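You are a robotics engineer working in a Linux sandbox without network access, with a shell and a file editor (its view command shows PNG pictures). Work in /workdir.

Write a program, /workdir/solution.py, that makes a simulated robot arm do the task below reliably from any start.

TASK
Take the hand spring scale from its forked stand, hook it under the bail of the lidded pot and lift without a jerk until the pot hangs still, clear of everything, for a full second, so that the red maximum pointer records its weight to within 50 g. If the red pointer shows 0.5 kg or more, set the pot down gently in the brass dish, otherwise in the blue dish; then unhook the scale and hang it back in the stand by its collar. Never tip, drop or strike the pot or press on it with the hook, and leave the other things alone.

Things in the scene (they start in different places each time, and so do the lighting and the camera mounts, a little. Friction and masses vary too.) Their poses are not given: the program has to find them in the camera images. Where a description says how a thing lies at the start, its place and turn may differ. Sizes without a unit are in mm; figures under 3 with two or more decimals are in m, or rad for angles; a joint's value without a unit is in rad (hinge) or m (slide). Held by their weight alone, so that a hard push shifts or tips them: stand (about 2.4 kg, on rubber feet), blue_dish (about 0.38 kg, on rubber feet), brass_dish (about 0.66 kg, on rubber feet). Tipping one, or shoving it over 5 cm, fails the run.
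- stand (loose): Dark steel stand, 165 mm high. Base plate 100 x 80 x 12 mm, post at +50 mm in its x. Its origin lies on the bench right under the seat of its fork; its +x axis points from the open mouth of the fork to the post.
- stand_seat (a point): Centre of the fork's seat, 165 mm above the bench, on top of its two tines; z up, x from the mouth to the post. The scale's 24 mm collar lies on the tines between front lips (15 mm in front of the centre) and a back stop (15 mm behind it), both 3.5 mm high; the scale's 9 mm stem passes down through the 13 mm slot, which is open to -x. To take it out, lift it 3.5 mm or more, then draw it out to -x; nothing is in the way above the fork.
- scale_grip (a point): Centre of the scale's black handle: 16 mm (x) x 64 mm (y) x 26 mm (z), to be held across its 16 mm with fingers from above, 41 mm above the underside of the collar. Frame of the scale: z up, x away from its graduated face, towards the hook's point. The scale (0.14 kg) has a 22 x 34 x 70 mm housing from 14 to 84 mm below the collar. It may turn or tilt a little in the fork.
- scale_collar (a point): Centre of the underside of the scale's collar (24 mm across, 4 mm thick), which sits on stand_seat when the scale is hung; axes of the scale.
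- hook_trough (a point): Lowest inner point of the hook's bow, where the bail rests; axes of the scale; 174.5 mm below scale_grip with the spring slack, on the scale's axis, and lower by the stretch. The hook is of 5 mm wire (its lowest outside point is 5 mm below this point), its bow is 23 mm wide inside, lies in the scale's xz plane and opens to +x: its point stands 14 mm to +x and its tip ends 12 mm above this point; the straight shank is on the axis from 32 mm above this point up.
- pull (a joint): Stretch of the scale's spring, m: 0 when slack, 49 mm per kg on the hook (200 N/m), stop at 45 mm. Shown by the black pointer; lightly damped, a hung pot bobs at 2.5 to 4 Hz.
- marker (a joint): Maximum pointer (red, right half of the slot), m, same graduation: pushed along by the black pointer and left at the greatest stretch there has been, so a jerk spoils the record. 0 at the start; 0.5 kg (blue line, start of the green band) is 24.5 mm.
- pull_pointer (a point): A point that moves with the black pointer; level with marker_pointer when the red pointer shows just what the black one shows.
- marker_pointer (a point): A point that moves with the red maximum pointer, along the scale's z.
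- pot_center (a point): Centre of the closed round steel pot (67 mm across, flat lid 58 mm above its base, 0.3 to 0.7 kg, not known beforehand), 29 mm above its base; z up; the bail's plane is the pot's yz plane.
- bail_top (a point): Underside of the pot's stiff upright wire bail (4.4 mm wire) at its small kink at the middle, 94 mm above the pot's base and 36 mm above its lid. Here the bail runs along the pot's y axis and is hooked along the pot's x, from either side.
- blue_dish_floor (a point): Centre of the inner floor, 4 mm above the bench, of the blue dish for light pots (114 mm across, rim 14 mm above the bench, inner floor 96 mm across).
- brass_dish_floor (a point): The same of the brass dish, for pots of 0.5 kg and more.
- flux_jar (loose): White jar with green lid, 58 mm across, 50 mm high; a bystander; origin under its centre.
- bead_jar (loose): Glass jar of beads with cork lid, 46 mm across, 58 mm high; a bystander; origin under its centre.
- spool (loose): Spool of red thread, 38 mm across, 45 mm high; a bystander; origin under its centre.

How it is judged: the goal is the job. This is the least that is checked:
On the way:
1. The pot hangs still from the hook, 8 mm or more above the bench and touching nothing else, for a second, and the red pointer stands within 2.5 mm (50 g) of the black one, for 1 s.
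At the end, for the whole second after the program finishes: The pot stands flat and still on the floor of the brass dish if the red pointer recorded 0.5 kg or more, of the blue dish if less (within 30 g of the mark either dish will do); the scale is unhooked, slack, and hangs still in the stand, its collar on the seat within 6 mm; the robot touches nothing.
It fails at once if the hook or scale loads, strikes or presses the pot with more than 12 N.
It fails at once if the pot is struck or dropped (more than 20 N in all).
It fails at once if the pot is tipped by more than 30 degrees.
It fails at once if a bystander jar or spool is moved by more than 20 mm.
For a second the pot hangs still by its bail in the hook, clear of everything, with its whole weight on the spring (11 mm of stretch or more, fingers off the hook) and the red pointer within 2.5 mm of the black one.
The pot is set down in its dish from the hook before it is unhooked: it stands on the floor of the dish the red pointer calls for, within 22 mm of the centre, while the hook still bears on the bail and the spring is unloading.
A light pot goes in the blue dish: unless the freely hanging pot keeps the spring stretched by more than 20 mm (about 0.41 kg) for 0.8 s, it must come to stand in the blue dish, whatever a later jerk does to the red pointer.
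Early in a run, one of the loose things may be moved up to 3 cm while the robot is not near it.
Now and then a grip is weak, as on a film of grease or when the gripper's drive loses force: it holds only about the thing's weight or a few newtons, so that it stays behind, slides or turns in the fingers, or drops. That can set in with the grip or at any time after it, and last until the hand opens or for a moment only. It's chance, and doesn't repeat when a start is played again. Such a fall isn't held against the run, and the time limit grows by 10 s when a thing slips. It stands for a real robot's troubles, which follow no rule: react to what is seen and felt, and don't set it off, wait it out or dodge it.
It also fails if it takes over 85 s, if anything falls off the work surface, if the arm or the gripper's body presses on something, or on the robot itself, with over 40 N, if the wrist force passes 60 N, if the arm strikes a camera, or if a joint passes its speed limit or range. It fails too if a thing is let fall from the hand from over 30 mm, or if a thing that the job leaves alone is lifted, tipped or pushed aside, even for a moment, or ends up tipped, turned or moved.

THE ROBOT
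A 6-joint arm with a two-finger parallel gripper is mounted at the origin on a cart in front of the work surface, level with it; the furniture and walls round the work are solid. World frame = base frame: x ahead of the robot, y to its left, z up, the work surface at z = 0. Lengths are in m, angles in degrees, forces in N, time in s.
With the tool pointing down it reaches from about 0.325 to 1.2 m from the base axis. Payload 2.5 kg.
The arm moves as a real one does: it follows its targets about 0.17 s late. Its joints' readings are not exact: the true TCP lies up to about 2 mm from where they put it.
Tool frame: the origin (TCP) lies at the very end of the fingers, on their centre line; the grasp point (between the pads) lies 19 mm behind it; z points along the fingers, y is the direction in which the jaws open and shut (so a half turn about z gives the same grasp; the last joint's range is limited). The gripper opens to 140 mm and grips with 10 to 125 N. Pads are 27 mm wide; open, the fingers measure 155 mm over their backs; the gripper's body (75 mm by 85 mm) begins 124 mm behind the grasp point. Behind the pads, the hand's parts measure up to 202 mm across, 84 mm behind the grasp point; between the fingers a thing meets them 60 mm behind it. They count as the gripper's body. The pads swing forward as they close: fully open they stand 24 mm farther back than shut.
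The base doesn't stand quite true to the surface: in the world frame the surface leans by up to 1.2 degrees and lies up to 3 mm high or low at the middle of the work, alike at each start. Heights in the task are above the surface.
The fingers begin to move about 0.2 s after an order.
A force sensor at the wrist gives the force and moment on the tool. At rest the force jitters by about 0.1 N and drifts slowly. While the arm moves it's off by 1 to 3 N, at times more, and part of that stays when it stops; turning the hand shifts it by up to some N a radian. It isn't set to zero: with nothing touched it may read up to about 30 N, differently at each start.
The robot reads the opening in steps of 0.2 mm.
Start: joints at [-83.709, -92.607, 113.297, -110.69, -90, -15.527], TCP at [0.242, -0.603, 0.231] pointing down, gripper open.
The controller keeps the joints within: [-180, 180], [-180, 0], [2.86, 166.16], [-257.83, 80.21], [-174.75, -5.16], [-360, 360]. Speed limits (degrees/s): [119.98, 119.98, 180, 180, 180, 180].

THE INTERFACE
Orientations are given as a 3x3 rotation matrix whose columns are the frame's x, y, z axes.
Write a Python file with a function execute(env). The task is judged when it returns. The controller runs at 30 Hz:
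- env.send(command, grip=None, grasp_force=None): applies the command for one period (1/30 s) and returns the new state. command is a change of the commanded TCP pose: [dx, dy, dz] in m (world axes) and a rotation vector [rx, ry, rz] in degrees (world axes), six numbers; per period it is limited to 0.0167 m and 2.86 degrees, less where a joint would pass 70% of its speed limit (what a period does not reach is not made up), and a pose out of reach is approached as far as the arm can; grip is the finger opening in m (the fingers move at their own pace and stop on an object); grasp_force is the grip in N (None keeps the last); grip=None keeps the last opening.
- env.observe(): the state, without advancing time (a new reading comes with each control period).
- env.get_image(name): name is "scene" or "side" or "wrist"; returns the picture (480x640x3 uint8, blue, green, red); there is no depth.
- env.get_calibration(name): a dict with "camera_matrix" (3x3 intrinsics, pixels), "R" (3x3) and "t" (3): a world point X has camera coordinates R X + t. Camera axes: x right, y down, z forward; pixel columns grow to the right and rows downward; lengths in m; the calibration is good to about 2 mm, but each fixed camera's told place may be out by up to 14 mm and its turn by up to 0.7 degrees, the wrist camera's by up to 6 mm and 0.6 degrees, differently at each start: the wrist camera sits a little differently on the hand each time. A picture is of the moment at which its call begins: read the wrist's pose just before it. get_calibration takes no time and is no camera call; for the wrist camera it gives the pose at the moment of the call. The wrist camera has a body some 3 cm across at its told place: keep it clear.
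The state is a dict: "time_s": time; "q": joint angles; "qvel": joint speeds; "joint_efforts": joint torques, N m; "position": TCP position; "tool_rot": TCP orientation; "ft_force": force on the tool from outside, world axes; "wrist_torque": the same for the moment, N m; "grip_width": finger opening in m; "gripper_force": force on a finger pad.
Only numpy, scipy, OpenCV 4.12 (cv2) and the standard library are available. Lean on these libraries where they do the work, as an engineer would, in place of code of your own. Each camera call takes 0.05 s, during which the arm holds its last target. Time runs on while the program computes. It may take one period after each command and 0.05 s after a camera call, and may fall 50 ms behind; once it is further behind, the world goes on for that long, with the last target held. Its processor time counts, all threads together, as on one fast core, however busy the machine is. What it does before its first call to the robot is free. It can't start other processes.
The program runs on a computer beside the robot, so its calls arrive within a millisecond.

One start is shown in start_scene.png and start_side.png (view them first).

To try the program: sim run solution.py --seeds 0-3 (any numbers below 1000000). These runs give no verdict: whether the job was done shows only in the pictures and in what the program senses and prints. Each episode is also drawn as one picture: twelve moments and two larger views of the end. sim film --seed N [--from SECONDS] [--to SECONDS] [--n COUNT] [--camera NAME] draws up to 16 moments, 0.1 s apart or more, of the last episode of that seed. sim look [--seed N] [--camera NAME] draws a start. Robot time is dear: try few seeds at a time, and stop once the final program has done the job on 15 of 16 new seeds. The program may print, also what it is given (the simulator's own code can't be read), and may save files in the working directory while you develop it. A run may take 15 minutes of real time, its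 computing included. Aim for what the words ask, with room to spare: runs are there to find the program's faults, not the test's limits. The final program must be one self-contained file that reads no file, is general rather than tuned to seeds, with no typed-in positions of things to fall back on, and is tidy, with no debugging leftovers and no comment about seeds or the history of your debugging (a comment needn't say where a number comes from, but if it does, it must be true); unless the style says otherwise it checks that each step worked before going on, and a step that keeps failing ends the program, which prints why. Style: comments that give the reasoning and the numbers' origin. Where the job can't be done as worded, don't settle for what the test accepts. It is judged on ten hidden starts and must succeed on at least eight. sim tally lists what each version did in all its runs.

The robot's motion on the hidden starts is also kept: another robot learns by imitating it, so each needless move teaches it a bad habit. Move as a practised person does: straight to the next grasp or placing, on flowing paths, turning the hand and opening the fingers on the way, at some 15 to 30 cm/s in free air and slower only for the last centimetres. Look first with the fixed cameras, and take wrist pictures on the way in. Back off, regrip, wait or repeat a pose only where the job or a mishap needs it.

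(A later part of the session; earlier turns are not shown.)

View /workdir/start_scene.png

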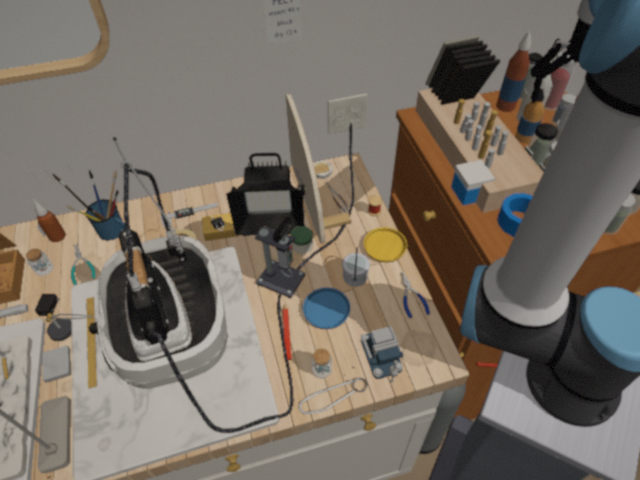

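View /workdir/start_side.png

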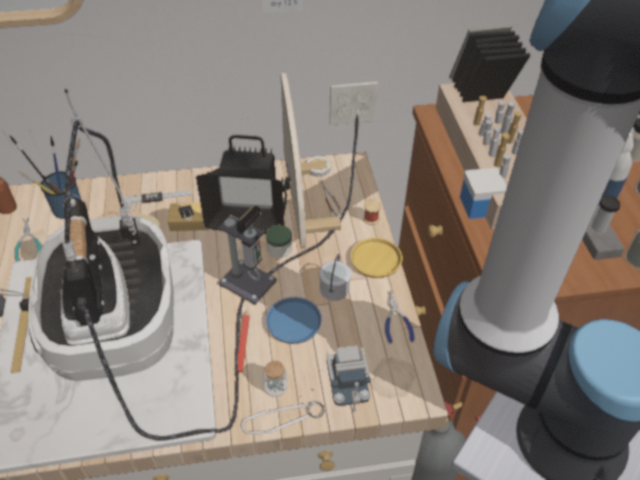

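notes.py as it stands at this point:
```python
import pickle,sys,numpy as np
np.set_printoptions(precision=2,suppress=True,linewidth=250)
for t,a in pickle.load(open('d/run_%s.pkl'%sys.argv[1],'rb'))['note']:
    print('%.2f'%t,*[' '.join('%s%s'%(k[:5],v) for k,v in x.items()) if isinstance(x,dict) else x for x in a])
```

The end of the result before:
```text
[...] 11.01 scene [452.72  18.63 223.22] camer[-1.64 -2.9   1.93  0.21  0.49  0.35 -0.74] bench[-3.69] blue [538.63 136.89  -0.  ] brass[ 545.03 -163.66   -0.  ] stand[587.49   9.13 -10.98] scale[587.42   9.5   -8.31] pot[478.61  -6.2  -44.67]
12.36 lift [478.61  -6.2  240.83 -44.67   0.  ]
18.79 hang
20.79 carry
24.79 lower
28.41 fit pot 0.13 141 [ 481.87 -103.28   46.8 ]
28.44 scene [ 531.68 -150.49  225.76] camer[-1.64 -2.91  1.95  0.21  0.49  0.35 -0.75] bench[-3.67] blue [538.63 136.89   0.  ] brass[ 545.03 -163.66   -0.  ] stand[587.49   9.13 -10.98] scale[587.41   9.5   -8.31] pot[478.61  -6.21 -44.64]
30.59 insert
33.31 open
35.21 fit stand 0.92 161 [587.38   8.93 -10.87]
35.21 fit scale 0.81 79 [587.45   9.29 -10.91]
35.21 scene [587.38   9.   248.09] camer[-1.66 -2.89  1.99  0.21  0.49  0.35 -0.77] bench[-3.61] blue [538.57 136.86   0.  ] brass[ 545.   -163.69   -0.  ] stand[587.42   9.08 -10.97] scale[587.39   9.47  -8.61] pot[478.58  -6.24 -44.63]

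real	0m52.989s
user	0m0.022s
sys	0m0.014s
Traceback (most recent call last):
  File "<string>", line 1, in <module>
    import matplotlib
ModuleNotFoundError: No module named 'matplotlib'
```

```bash
cd /workdir; cat > plot.py <<'E'
import pickle,sys,numpy as np,cv2
L=pickle.load(open('d/run_%s.pkl'%sys.argv[1],'rb'));g=L['log']
t=np.array([s['time_s'] for s in g]);a,b=(float(sys.argv[2]),float(sys.argv[3])) if len(sys.argv)>2 else (0,t[-1]);k=(t>=a)&(t<=b)
G=lambda n:np.array([s[n] for s in g])[k];t=t[k]
F=G('ft_force');F=F-F[:5].mean(0);M=G('wrist_torque');M=M-M[:5].mean(0);P=G('position')*1e3
rows=[('Fz',F[:,2:]),('Fxy',F[:,:2]),('M',M),('z',P[:,2:]),('v',(np.linalg.norm(np.gradient(P,t,axis=0),axis=1))[:,None]),('grip',np.c_[G('grip_width')*1e3,G('gripper_force')])]
T=[]
for n,Y in rows:
    h=380 if n=='Fz' else 190;im=np.full((h,1700,3),255,'u1');lo,hi=Y.min(),Y.max()+1e-9;X=lambda t:60+(t-a)/(b-a)*1630
    for s in range(int(a)+1,int(b)+1):cv2.line(im,(int(X(s)),0),(int(X(s)),h),(225,)*3);cv2.putText(im,str(s),(int(X(s)),h-2),0,.4,(0,0,0))
    for v in np.linspace(lo,hi,5):y=int(h-15-(v-lo)/(hi-lo)*(h-30));cv2.line(im,(60,y),(1700,y),(225,)*3);cv2.putText(im,'%.2f'%v,(0,y),0,.45,(0,0,0))
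    for y,c in zip(Y.T,[(0,0,220),(0,150,0),(220,0,0)]):cv2.polylines(im,[np.c_[X(t),h-15-(y-lo)/(hi-lo)*(h-30)].astype('i4')],0,c,1,16)
    cv2.putText(im,n,(70,25),0,.7,(0,0,0));T.append(im)
cv2.imwrite('d/p.png',np.vstack(T))
E
cat > ims.py <<'E'
import pickle,sys,numpy as np,cv2
L=pickle.load(open('d/run_%s.pkl'%sys.argv[1],'rb'))['im']
print([(i,x[0],round(x[3]['time_s'],1)) for i,x in enumerate(L)])
T=[]
for a in sys.argv[2:]:
    n={'w':'wrist','s':'side','c':'scene'}[a[0]];x=min((x for x in L if x[0]==n),key=lambda x:abs(x[3]['time_s']-float(a[1:])))
    im=x[1][100:340,140:460] if n=='wrist' else x[1][120:360,160:480]
    im=cv2.resize((255*(im/255)**.7).astype('u1'),None,fx=2,fy=2,interpolation=2);cv2.putText(im,'%.1f'%x[3]['time_s'],(5,20),0,.7,(0,0,255),2);T.append(im)
while len(T)%3:T.append(T[0]*0)
cv2.imwrite('d/m.png',np.vstack([np.hstack(T[k:k+3]) for k in range(0,len(T),3)]))
E
python3 plot.py 0; python3 ims.py 0 w7.7 w8.5 w9.2 w11 w12.3 s12.3 w20.4 s20.7 c20.7 w24.5 w28.3 w30.5
```

View /workdir/d/p.png

View /workdir/d/m.png

View /workdir/pics/film_19_0.png

```text
[(0, 'side', 0.0), (1, 'scene', 0.1), (2, 'wrist', 3.5), (3, 'wrist', 3.6), (4, 'wrist', 3.8), (5, 'wrist', 3.9), (6, 'wrist', 4.1), (7, 'wrist', 4.2), (8, 'wrist', 4.5), (9, 'wrist', 4.7), (10, 'wrist', 4.9), (11, 'wrist', 5.0), (12, 'wrist', 5.2), (13, 'wrist', 5.4), (14, 'wrist', 7.8), (15, 'wrist', 8.5), (16, 'wrist', 9.2), (17, 'wrist', 11.0), (18, 'side', 11.1), (19, 'wrist', 12.4), (20, 'side', 12.4), (21, 'wrist', 20.3), (22, 'wrist', 20.4), (23, 'wrist', 20.5), (24, 'wrist', 20.5), (25, 'wrist', 20.6), (26, 'wrist', 20.7), (27, 'side', 20.8), (28, 'scene', 20.8), (29, 'wrist', 24.3), (30, 'wrist', 24.4), (31, 'wrist', 24.5), (32, 'wrist', 24.5), (33, 'wrist', 24.6), (34, 'wrist', 24.7), (35, 'wrist', 28.3), (36, 'wrist', 30.6), (37, 'wrist', 35.2)]
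```

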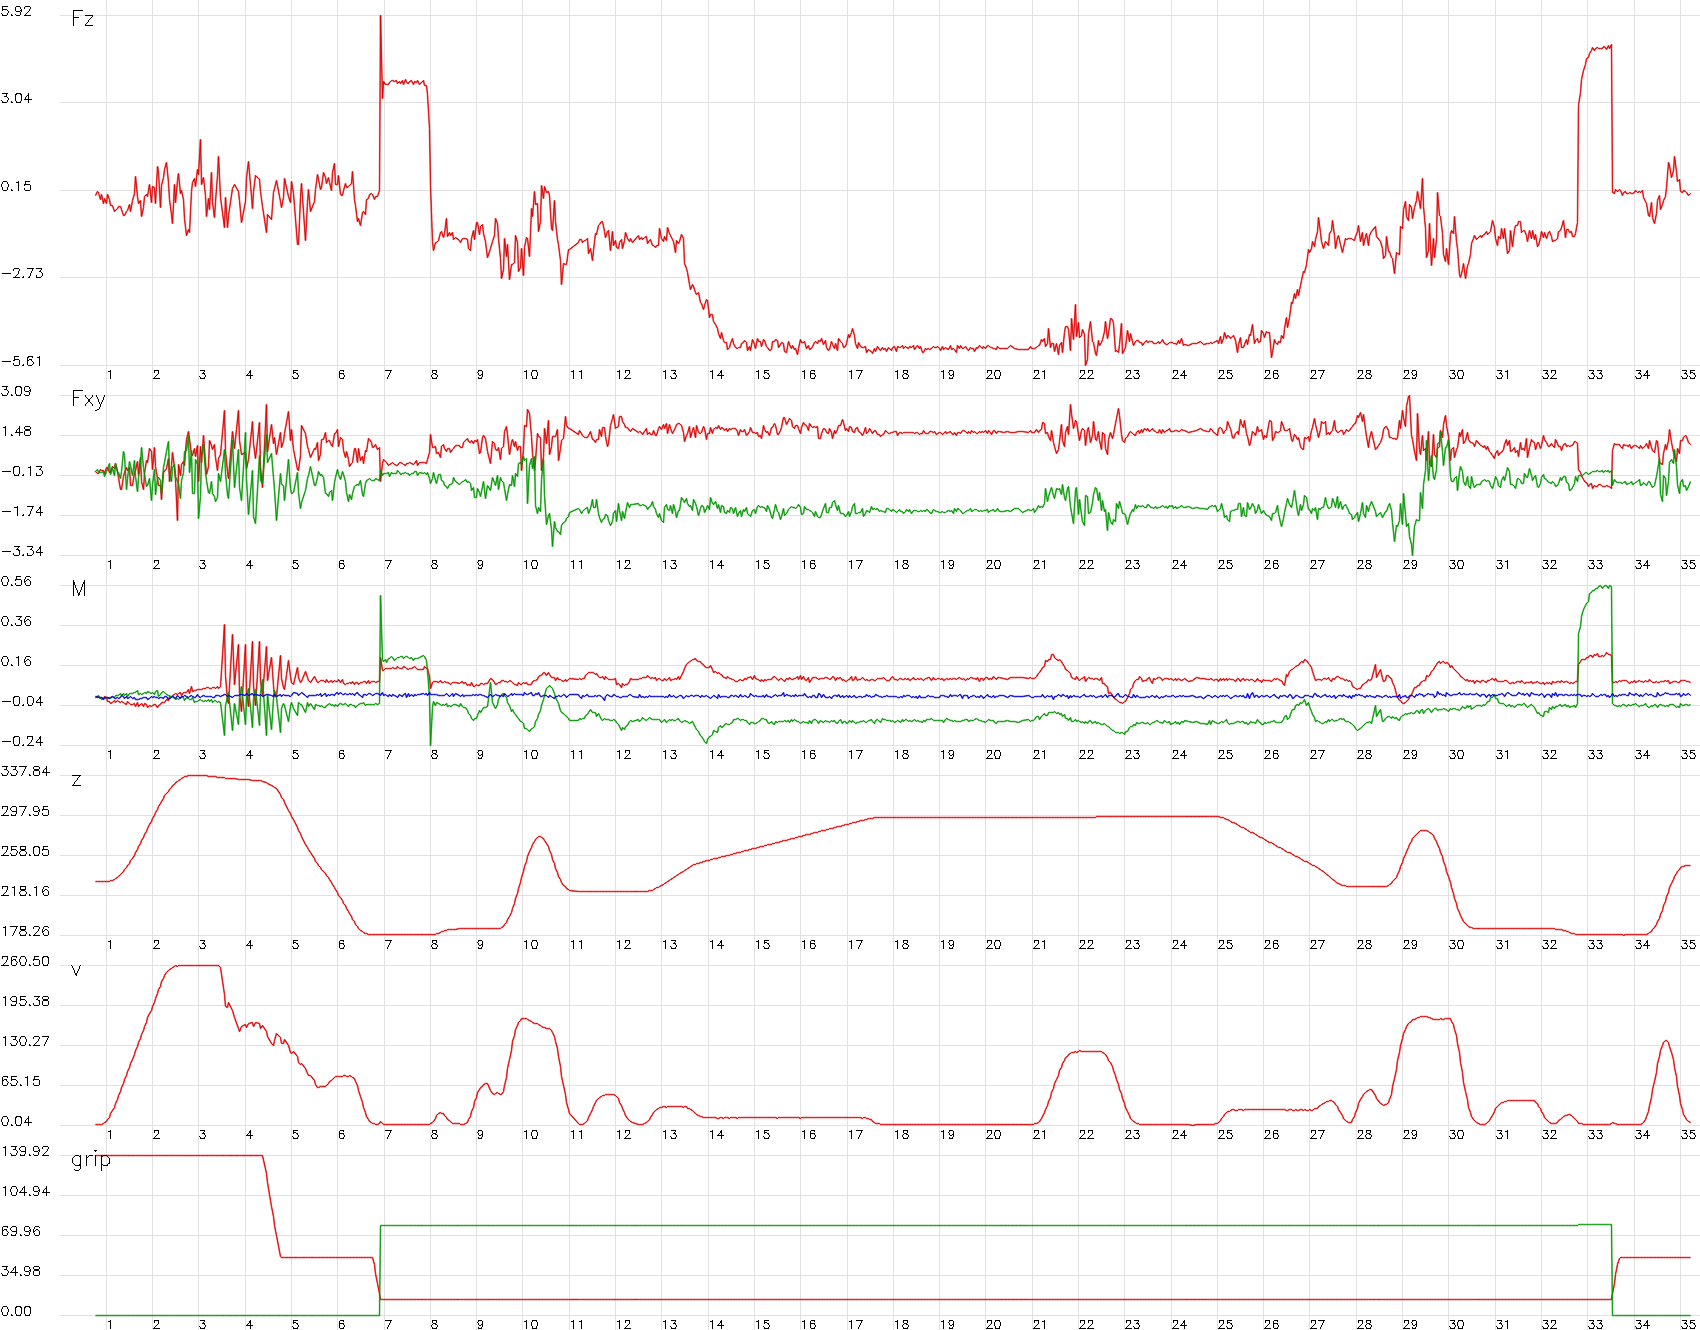

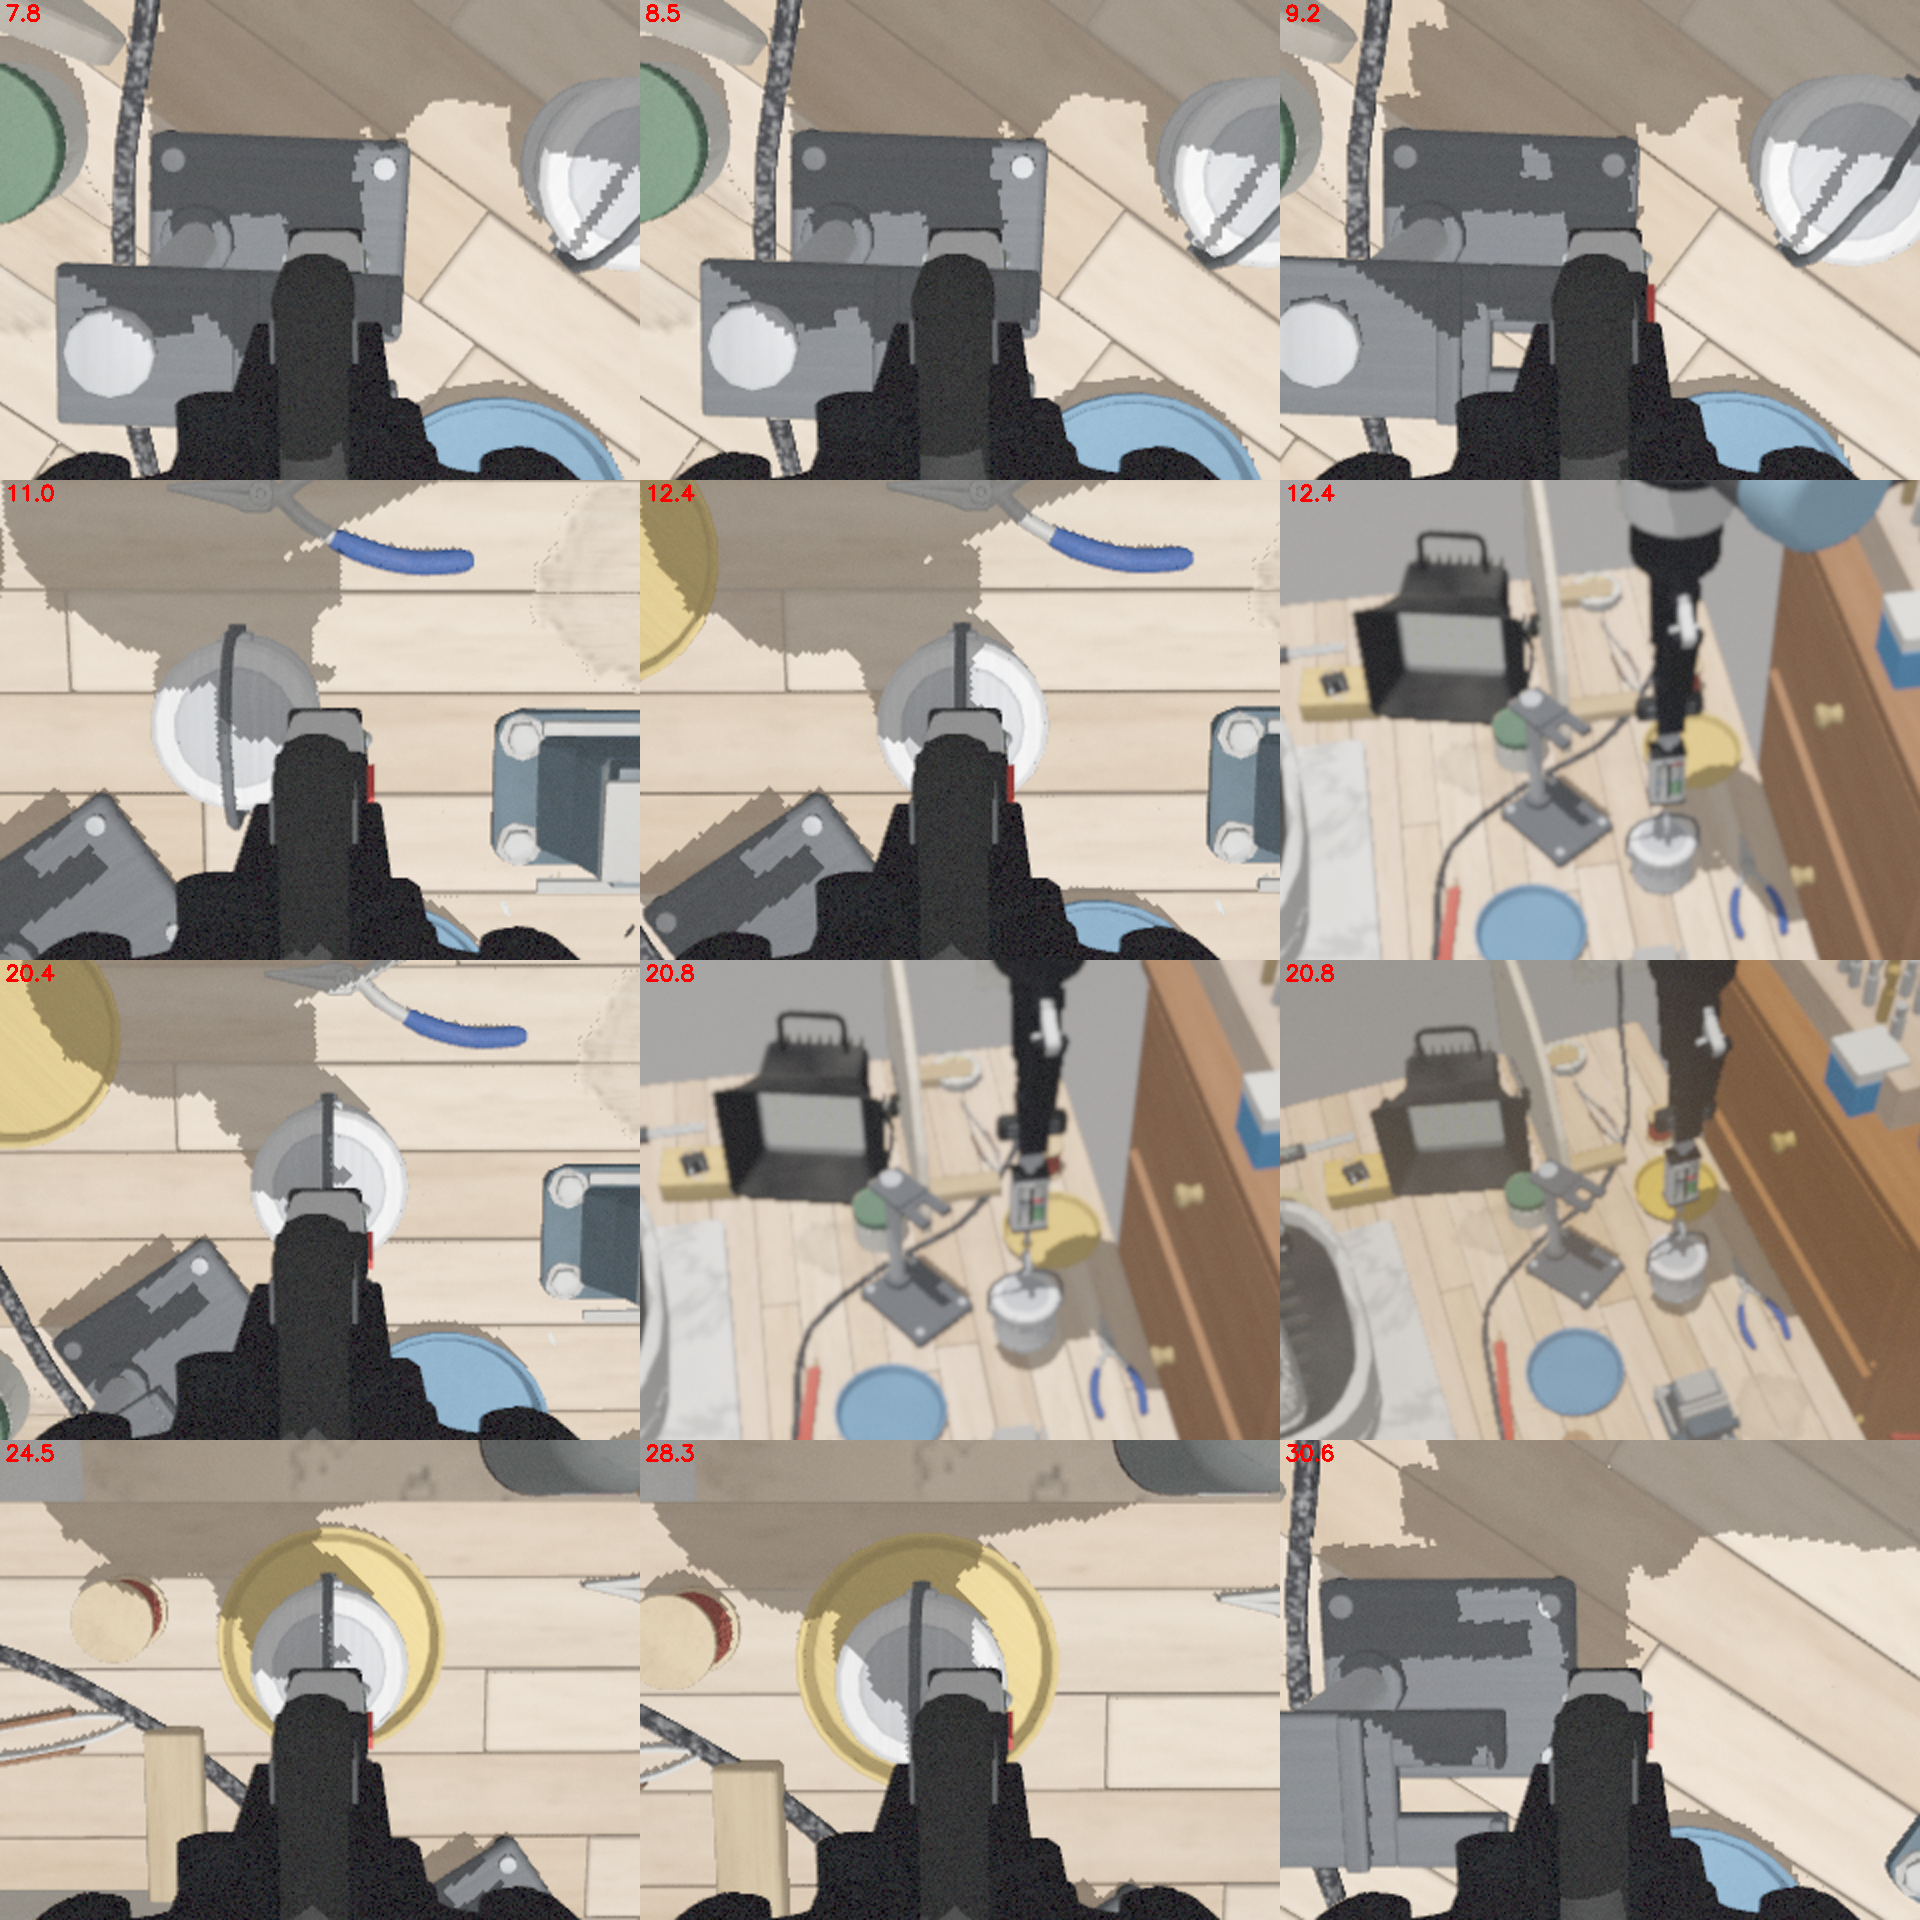

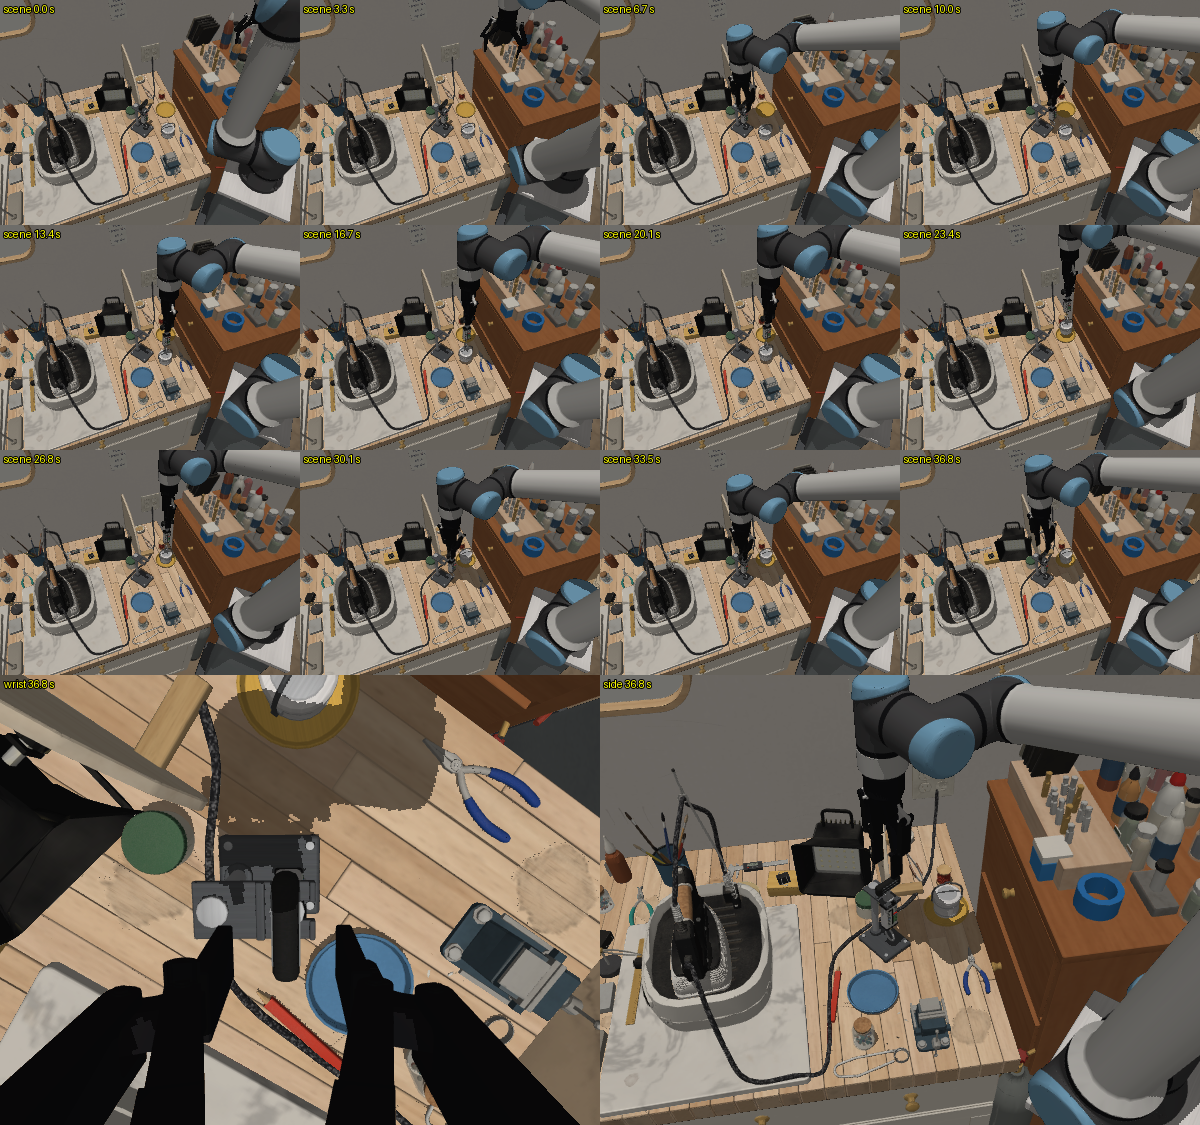

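```bash
cd /workdir; python3 - <<'E'
import pickle,numpy as np,cv2
L=pickle.load(open('d/run_0.pkl','rb'))['im']
T=[cv2.resize((255*(L[i][1][195:420,255:345]/255)**.6).astype('u1'),None,fx=5,fy=5,interpolation=0) for i in (14,19,22,36)]
cv2.imwrite('d/m.png',np.hstack(T))
for i in (19,22): 
    b=L[i][1][230:248,320:330].astype(int);print(b[...,2]-b[...,1])
E
python3 plot.py 0 12 16
```

View /workdir/d/m.png

View /workdir/d/p.png

```text
[[ -2  -7  -7  -2  -1  -2  -2  -3  -3  -2]
 [ -1   0 -13  -3  -2  -2  -2  -2  -2  -2]
 [  0  -3 -13  -1  -2  -3  -2  -2  -3  -1]
 [ -1  -1   2   0  -2  -2  -3  -2  -1  -2]
 [ -2  -1  -1  -1  -2  -2  -3  -2  -2  -4]
 [  1  -2  -1  -2  -2  -3  -2  -2  -2  -1]
 [  1  -3  -2  -2  -3  -2  -3  -2  -3   0]
 [  0  -2  -5  -1  -3  -2  -2  -2  -1   0]
 [ -2  -6   1   0  -3  -3  -1  -2   0   0]
 [  5  -2   7  -2  -2  -2  -2   0   0   0]
 [  4   3  -7   8  -2  -1  -1   0   1   1]
 [  1   0  -6  -5   1   4   3   2   0   1]
 [  0   0  -1  12  34  33  48  13   2  -1]
 [ -2   7   1  46  80  86  81  14   2  -1]
 [  1   5  -1  43  84  82  85  14   2   1]
 [  0  -1  -3  42  88  86  88  14   1   1]
 [ -1  -2   5  45  80  86  82  14   1   0]
 [  0  -3  -4  41  84  84  90  14   1   0]]
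[[ -3  -6  -8  -4  -2  -4  -2  -1   1   1]
 [ -2  -2 -13  -3  -3  -2  -1  -1   0   1]
 [ -2  -1 -12  -2  -2  -2  -1   1   2   1]
 [ -1  -3   0  -3  -2  -1   0   1   1   1]
 [  0  -1  -1  -4   1   2   1   0   0   1]
 [ -1   0  -3   2  13  14   5   0   1  -1]
 [  0  -2  -2  26  81  80  30   2   0   0]
 [ -4   0   4  18  81  82  31   1   0  -1]
 [  7  -3   4  19  75  90  31   1   0   0]
 [  4   2   2  16  78  87  30   2   1   0]
 [  4   0   0  -7  78  84  30   2   0   0]
 [  0  -1  -2  -3  83  87  31   2   1   0]
 [  1  -3  -1   1  81  83  31   2   0   0]
 [  1   6   2   1  78  86  36   1   2   3]
 [  3  -3  -3   1  76  83  37   5   7  14]
 [  2   2   3  -1  79  83  39  15  17  17]
 [ -1   3   3  -1  78  87  45  19  16  17]
 [  2  -2   4  -7  79  85  48  18  16  17]]
```

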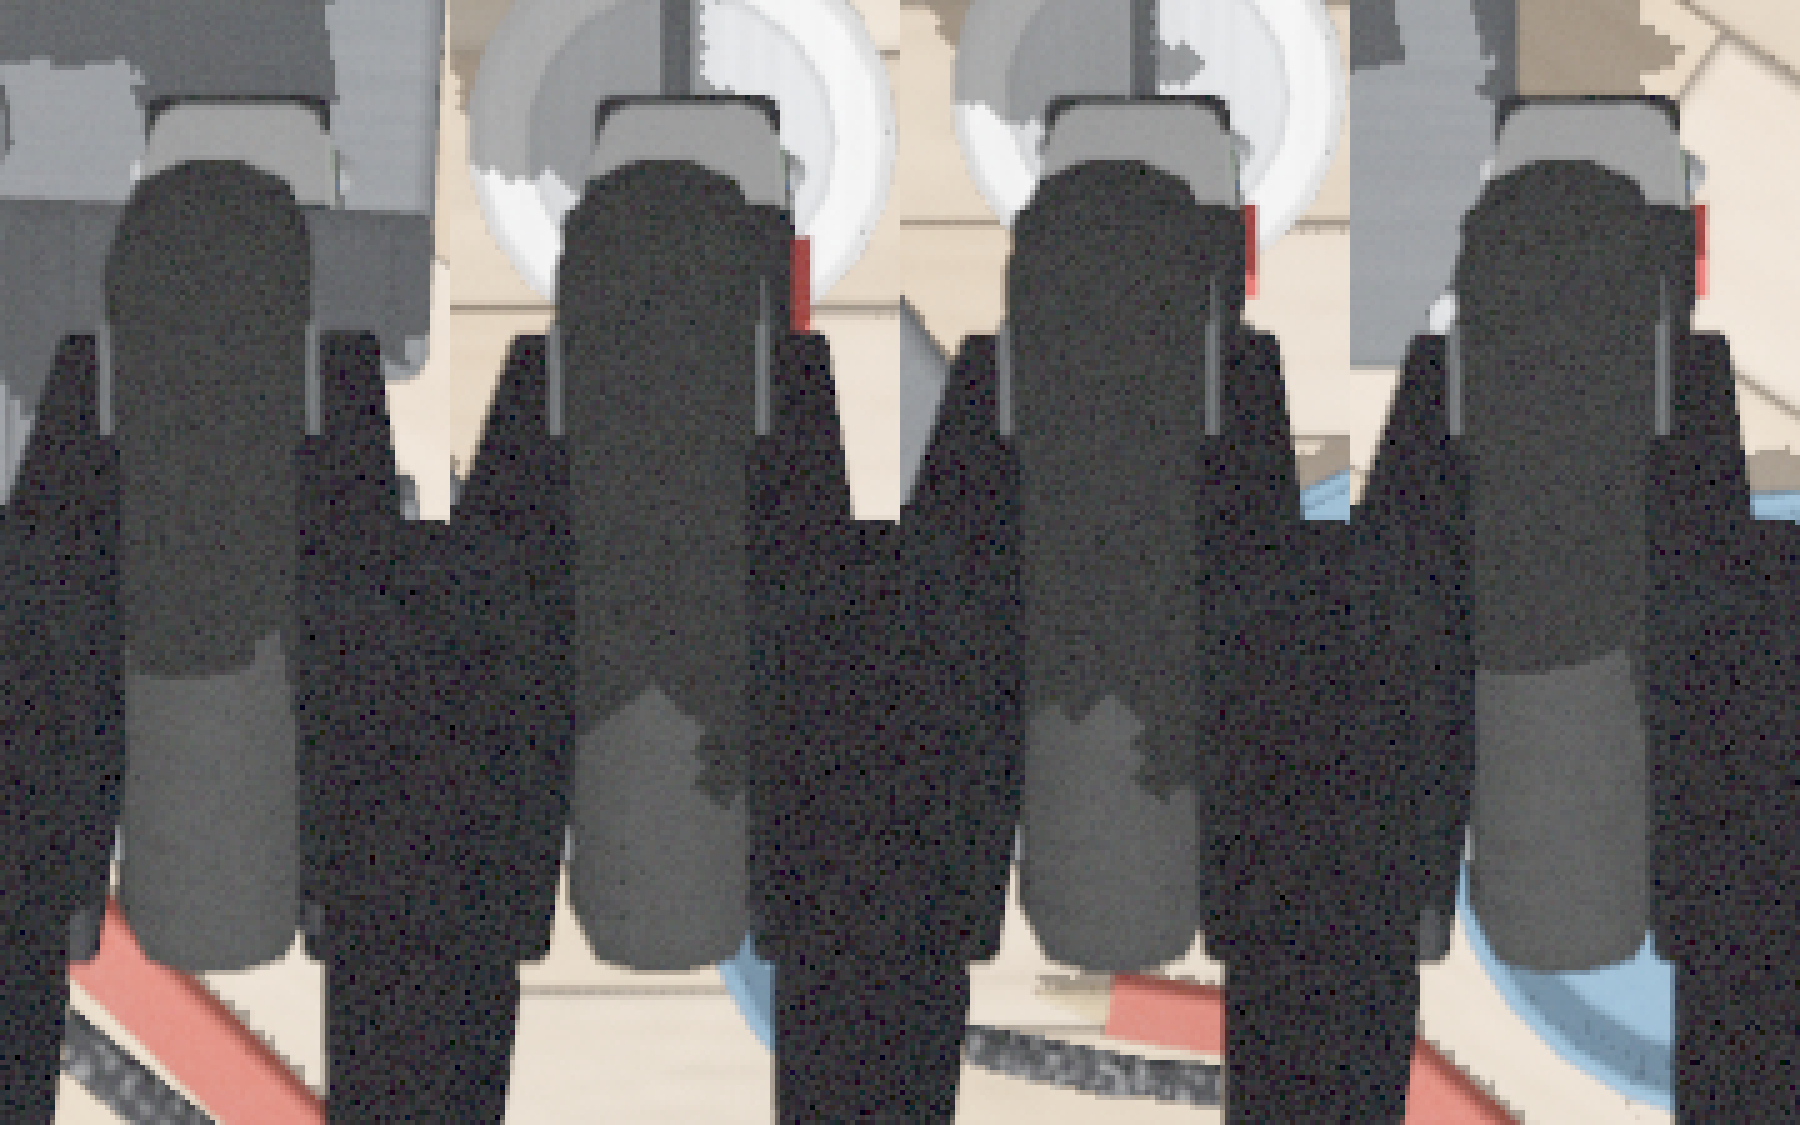

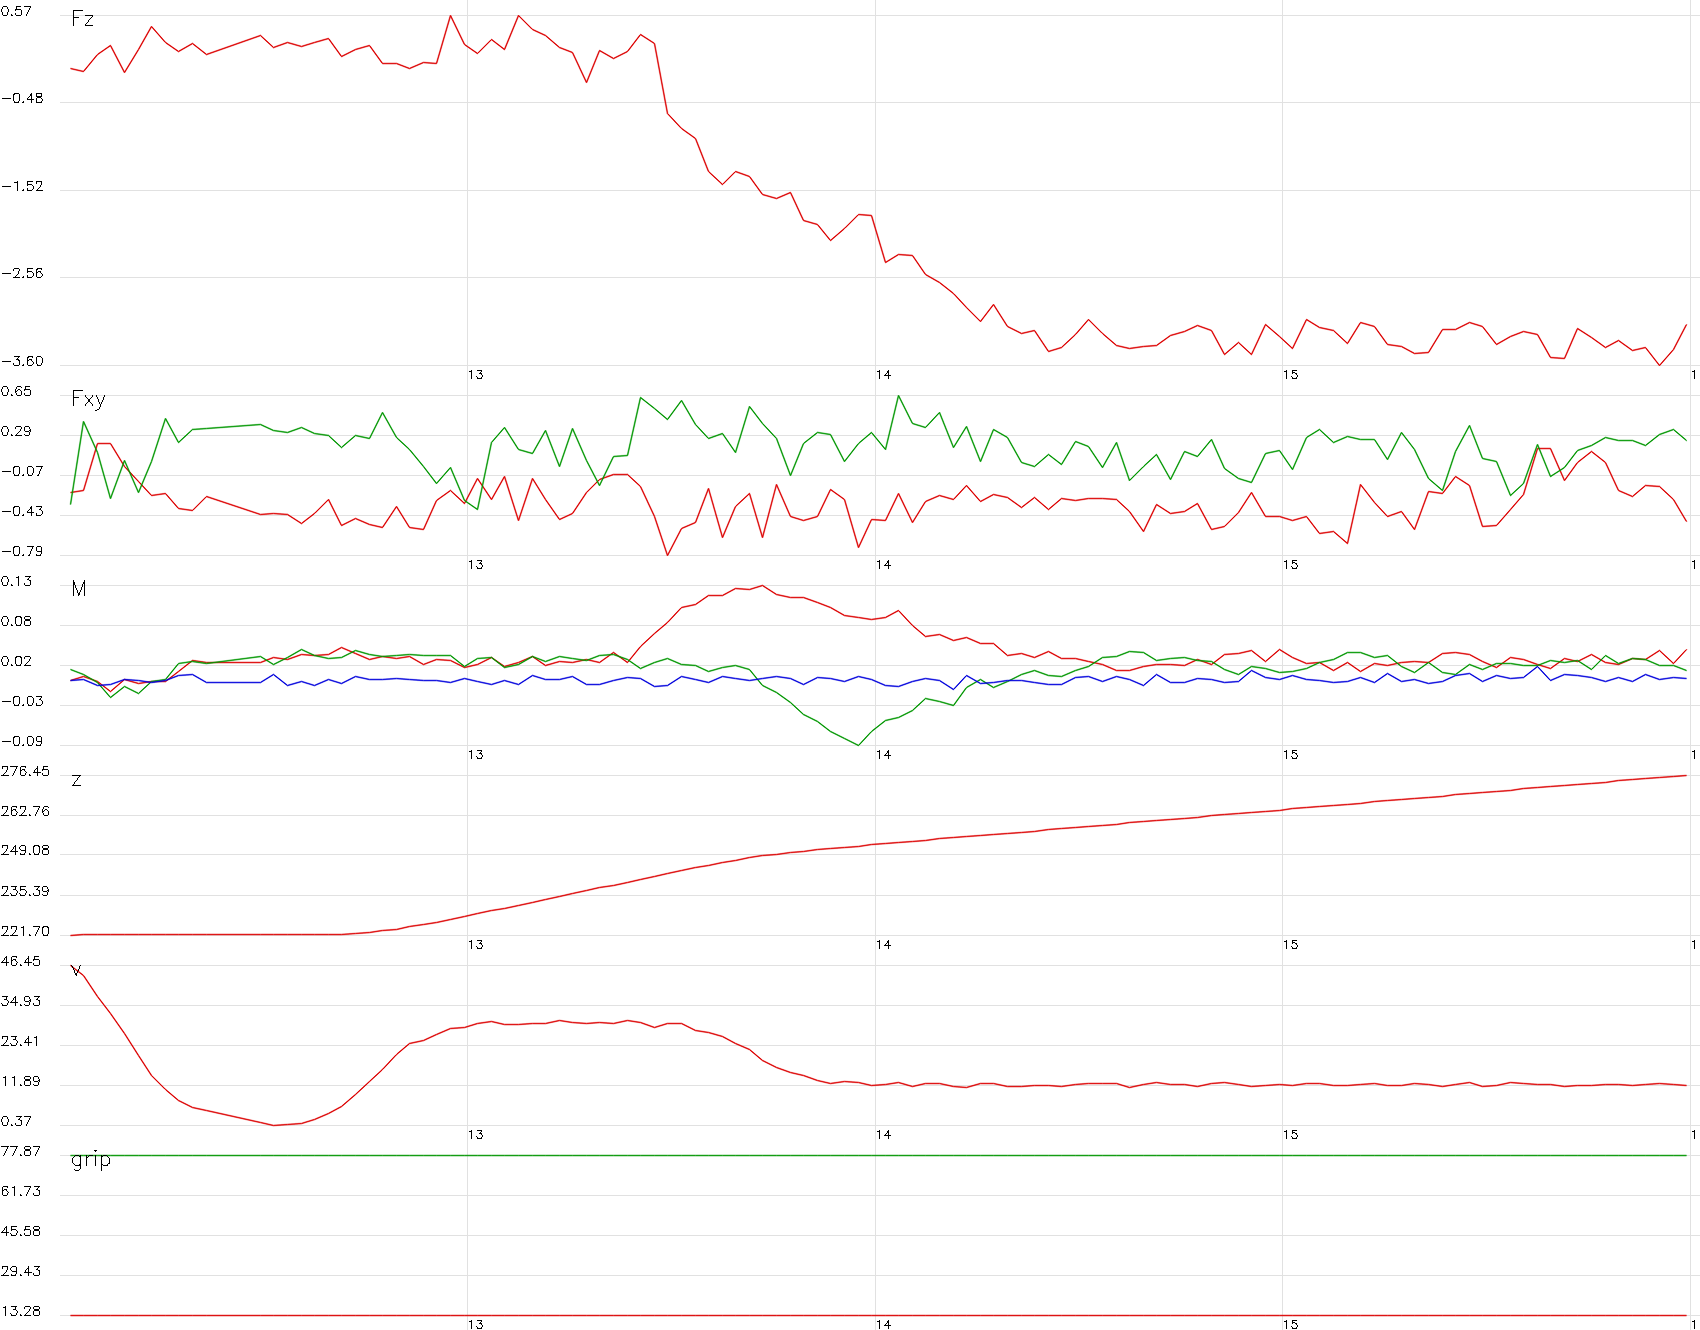

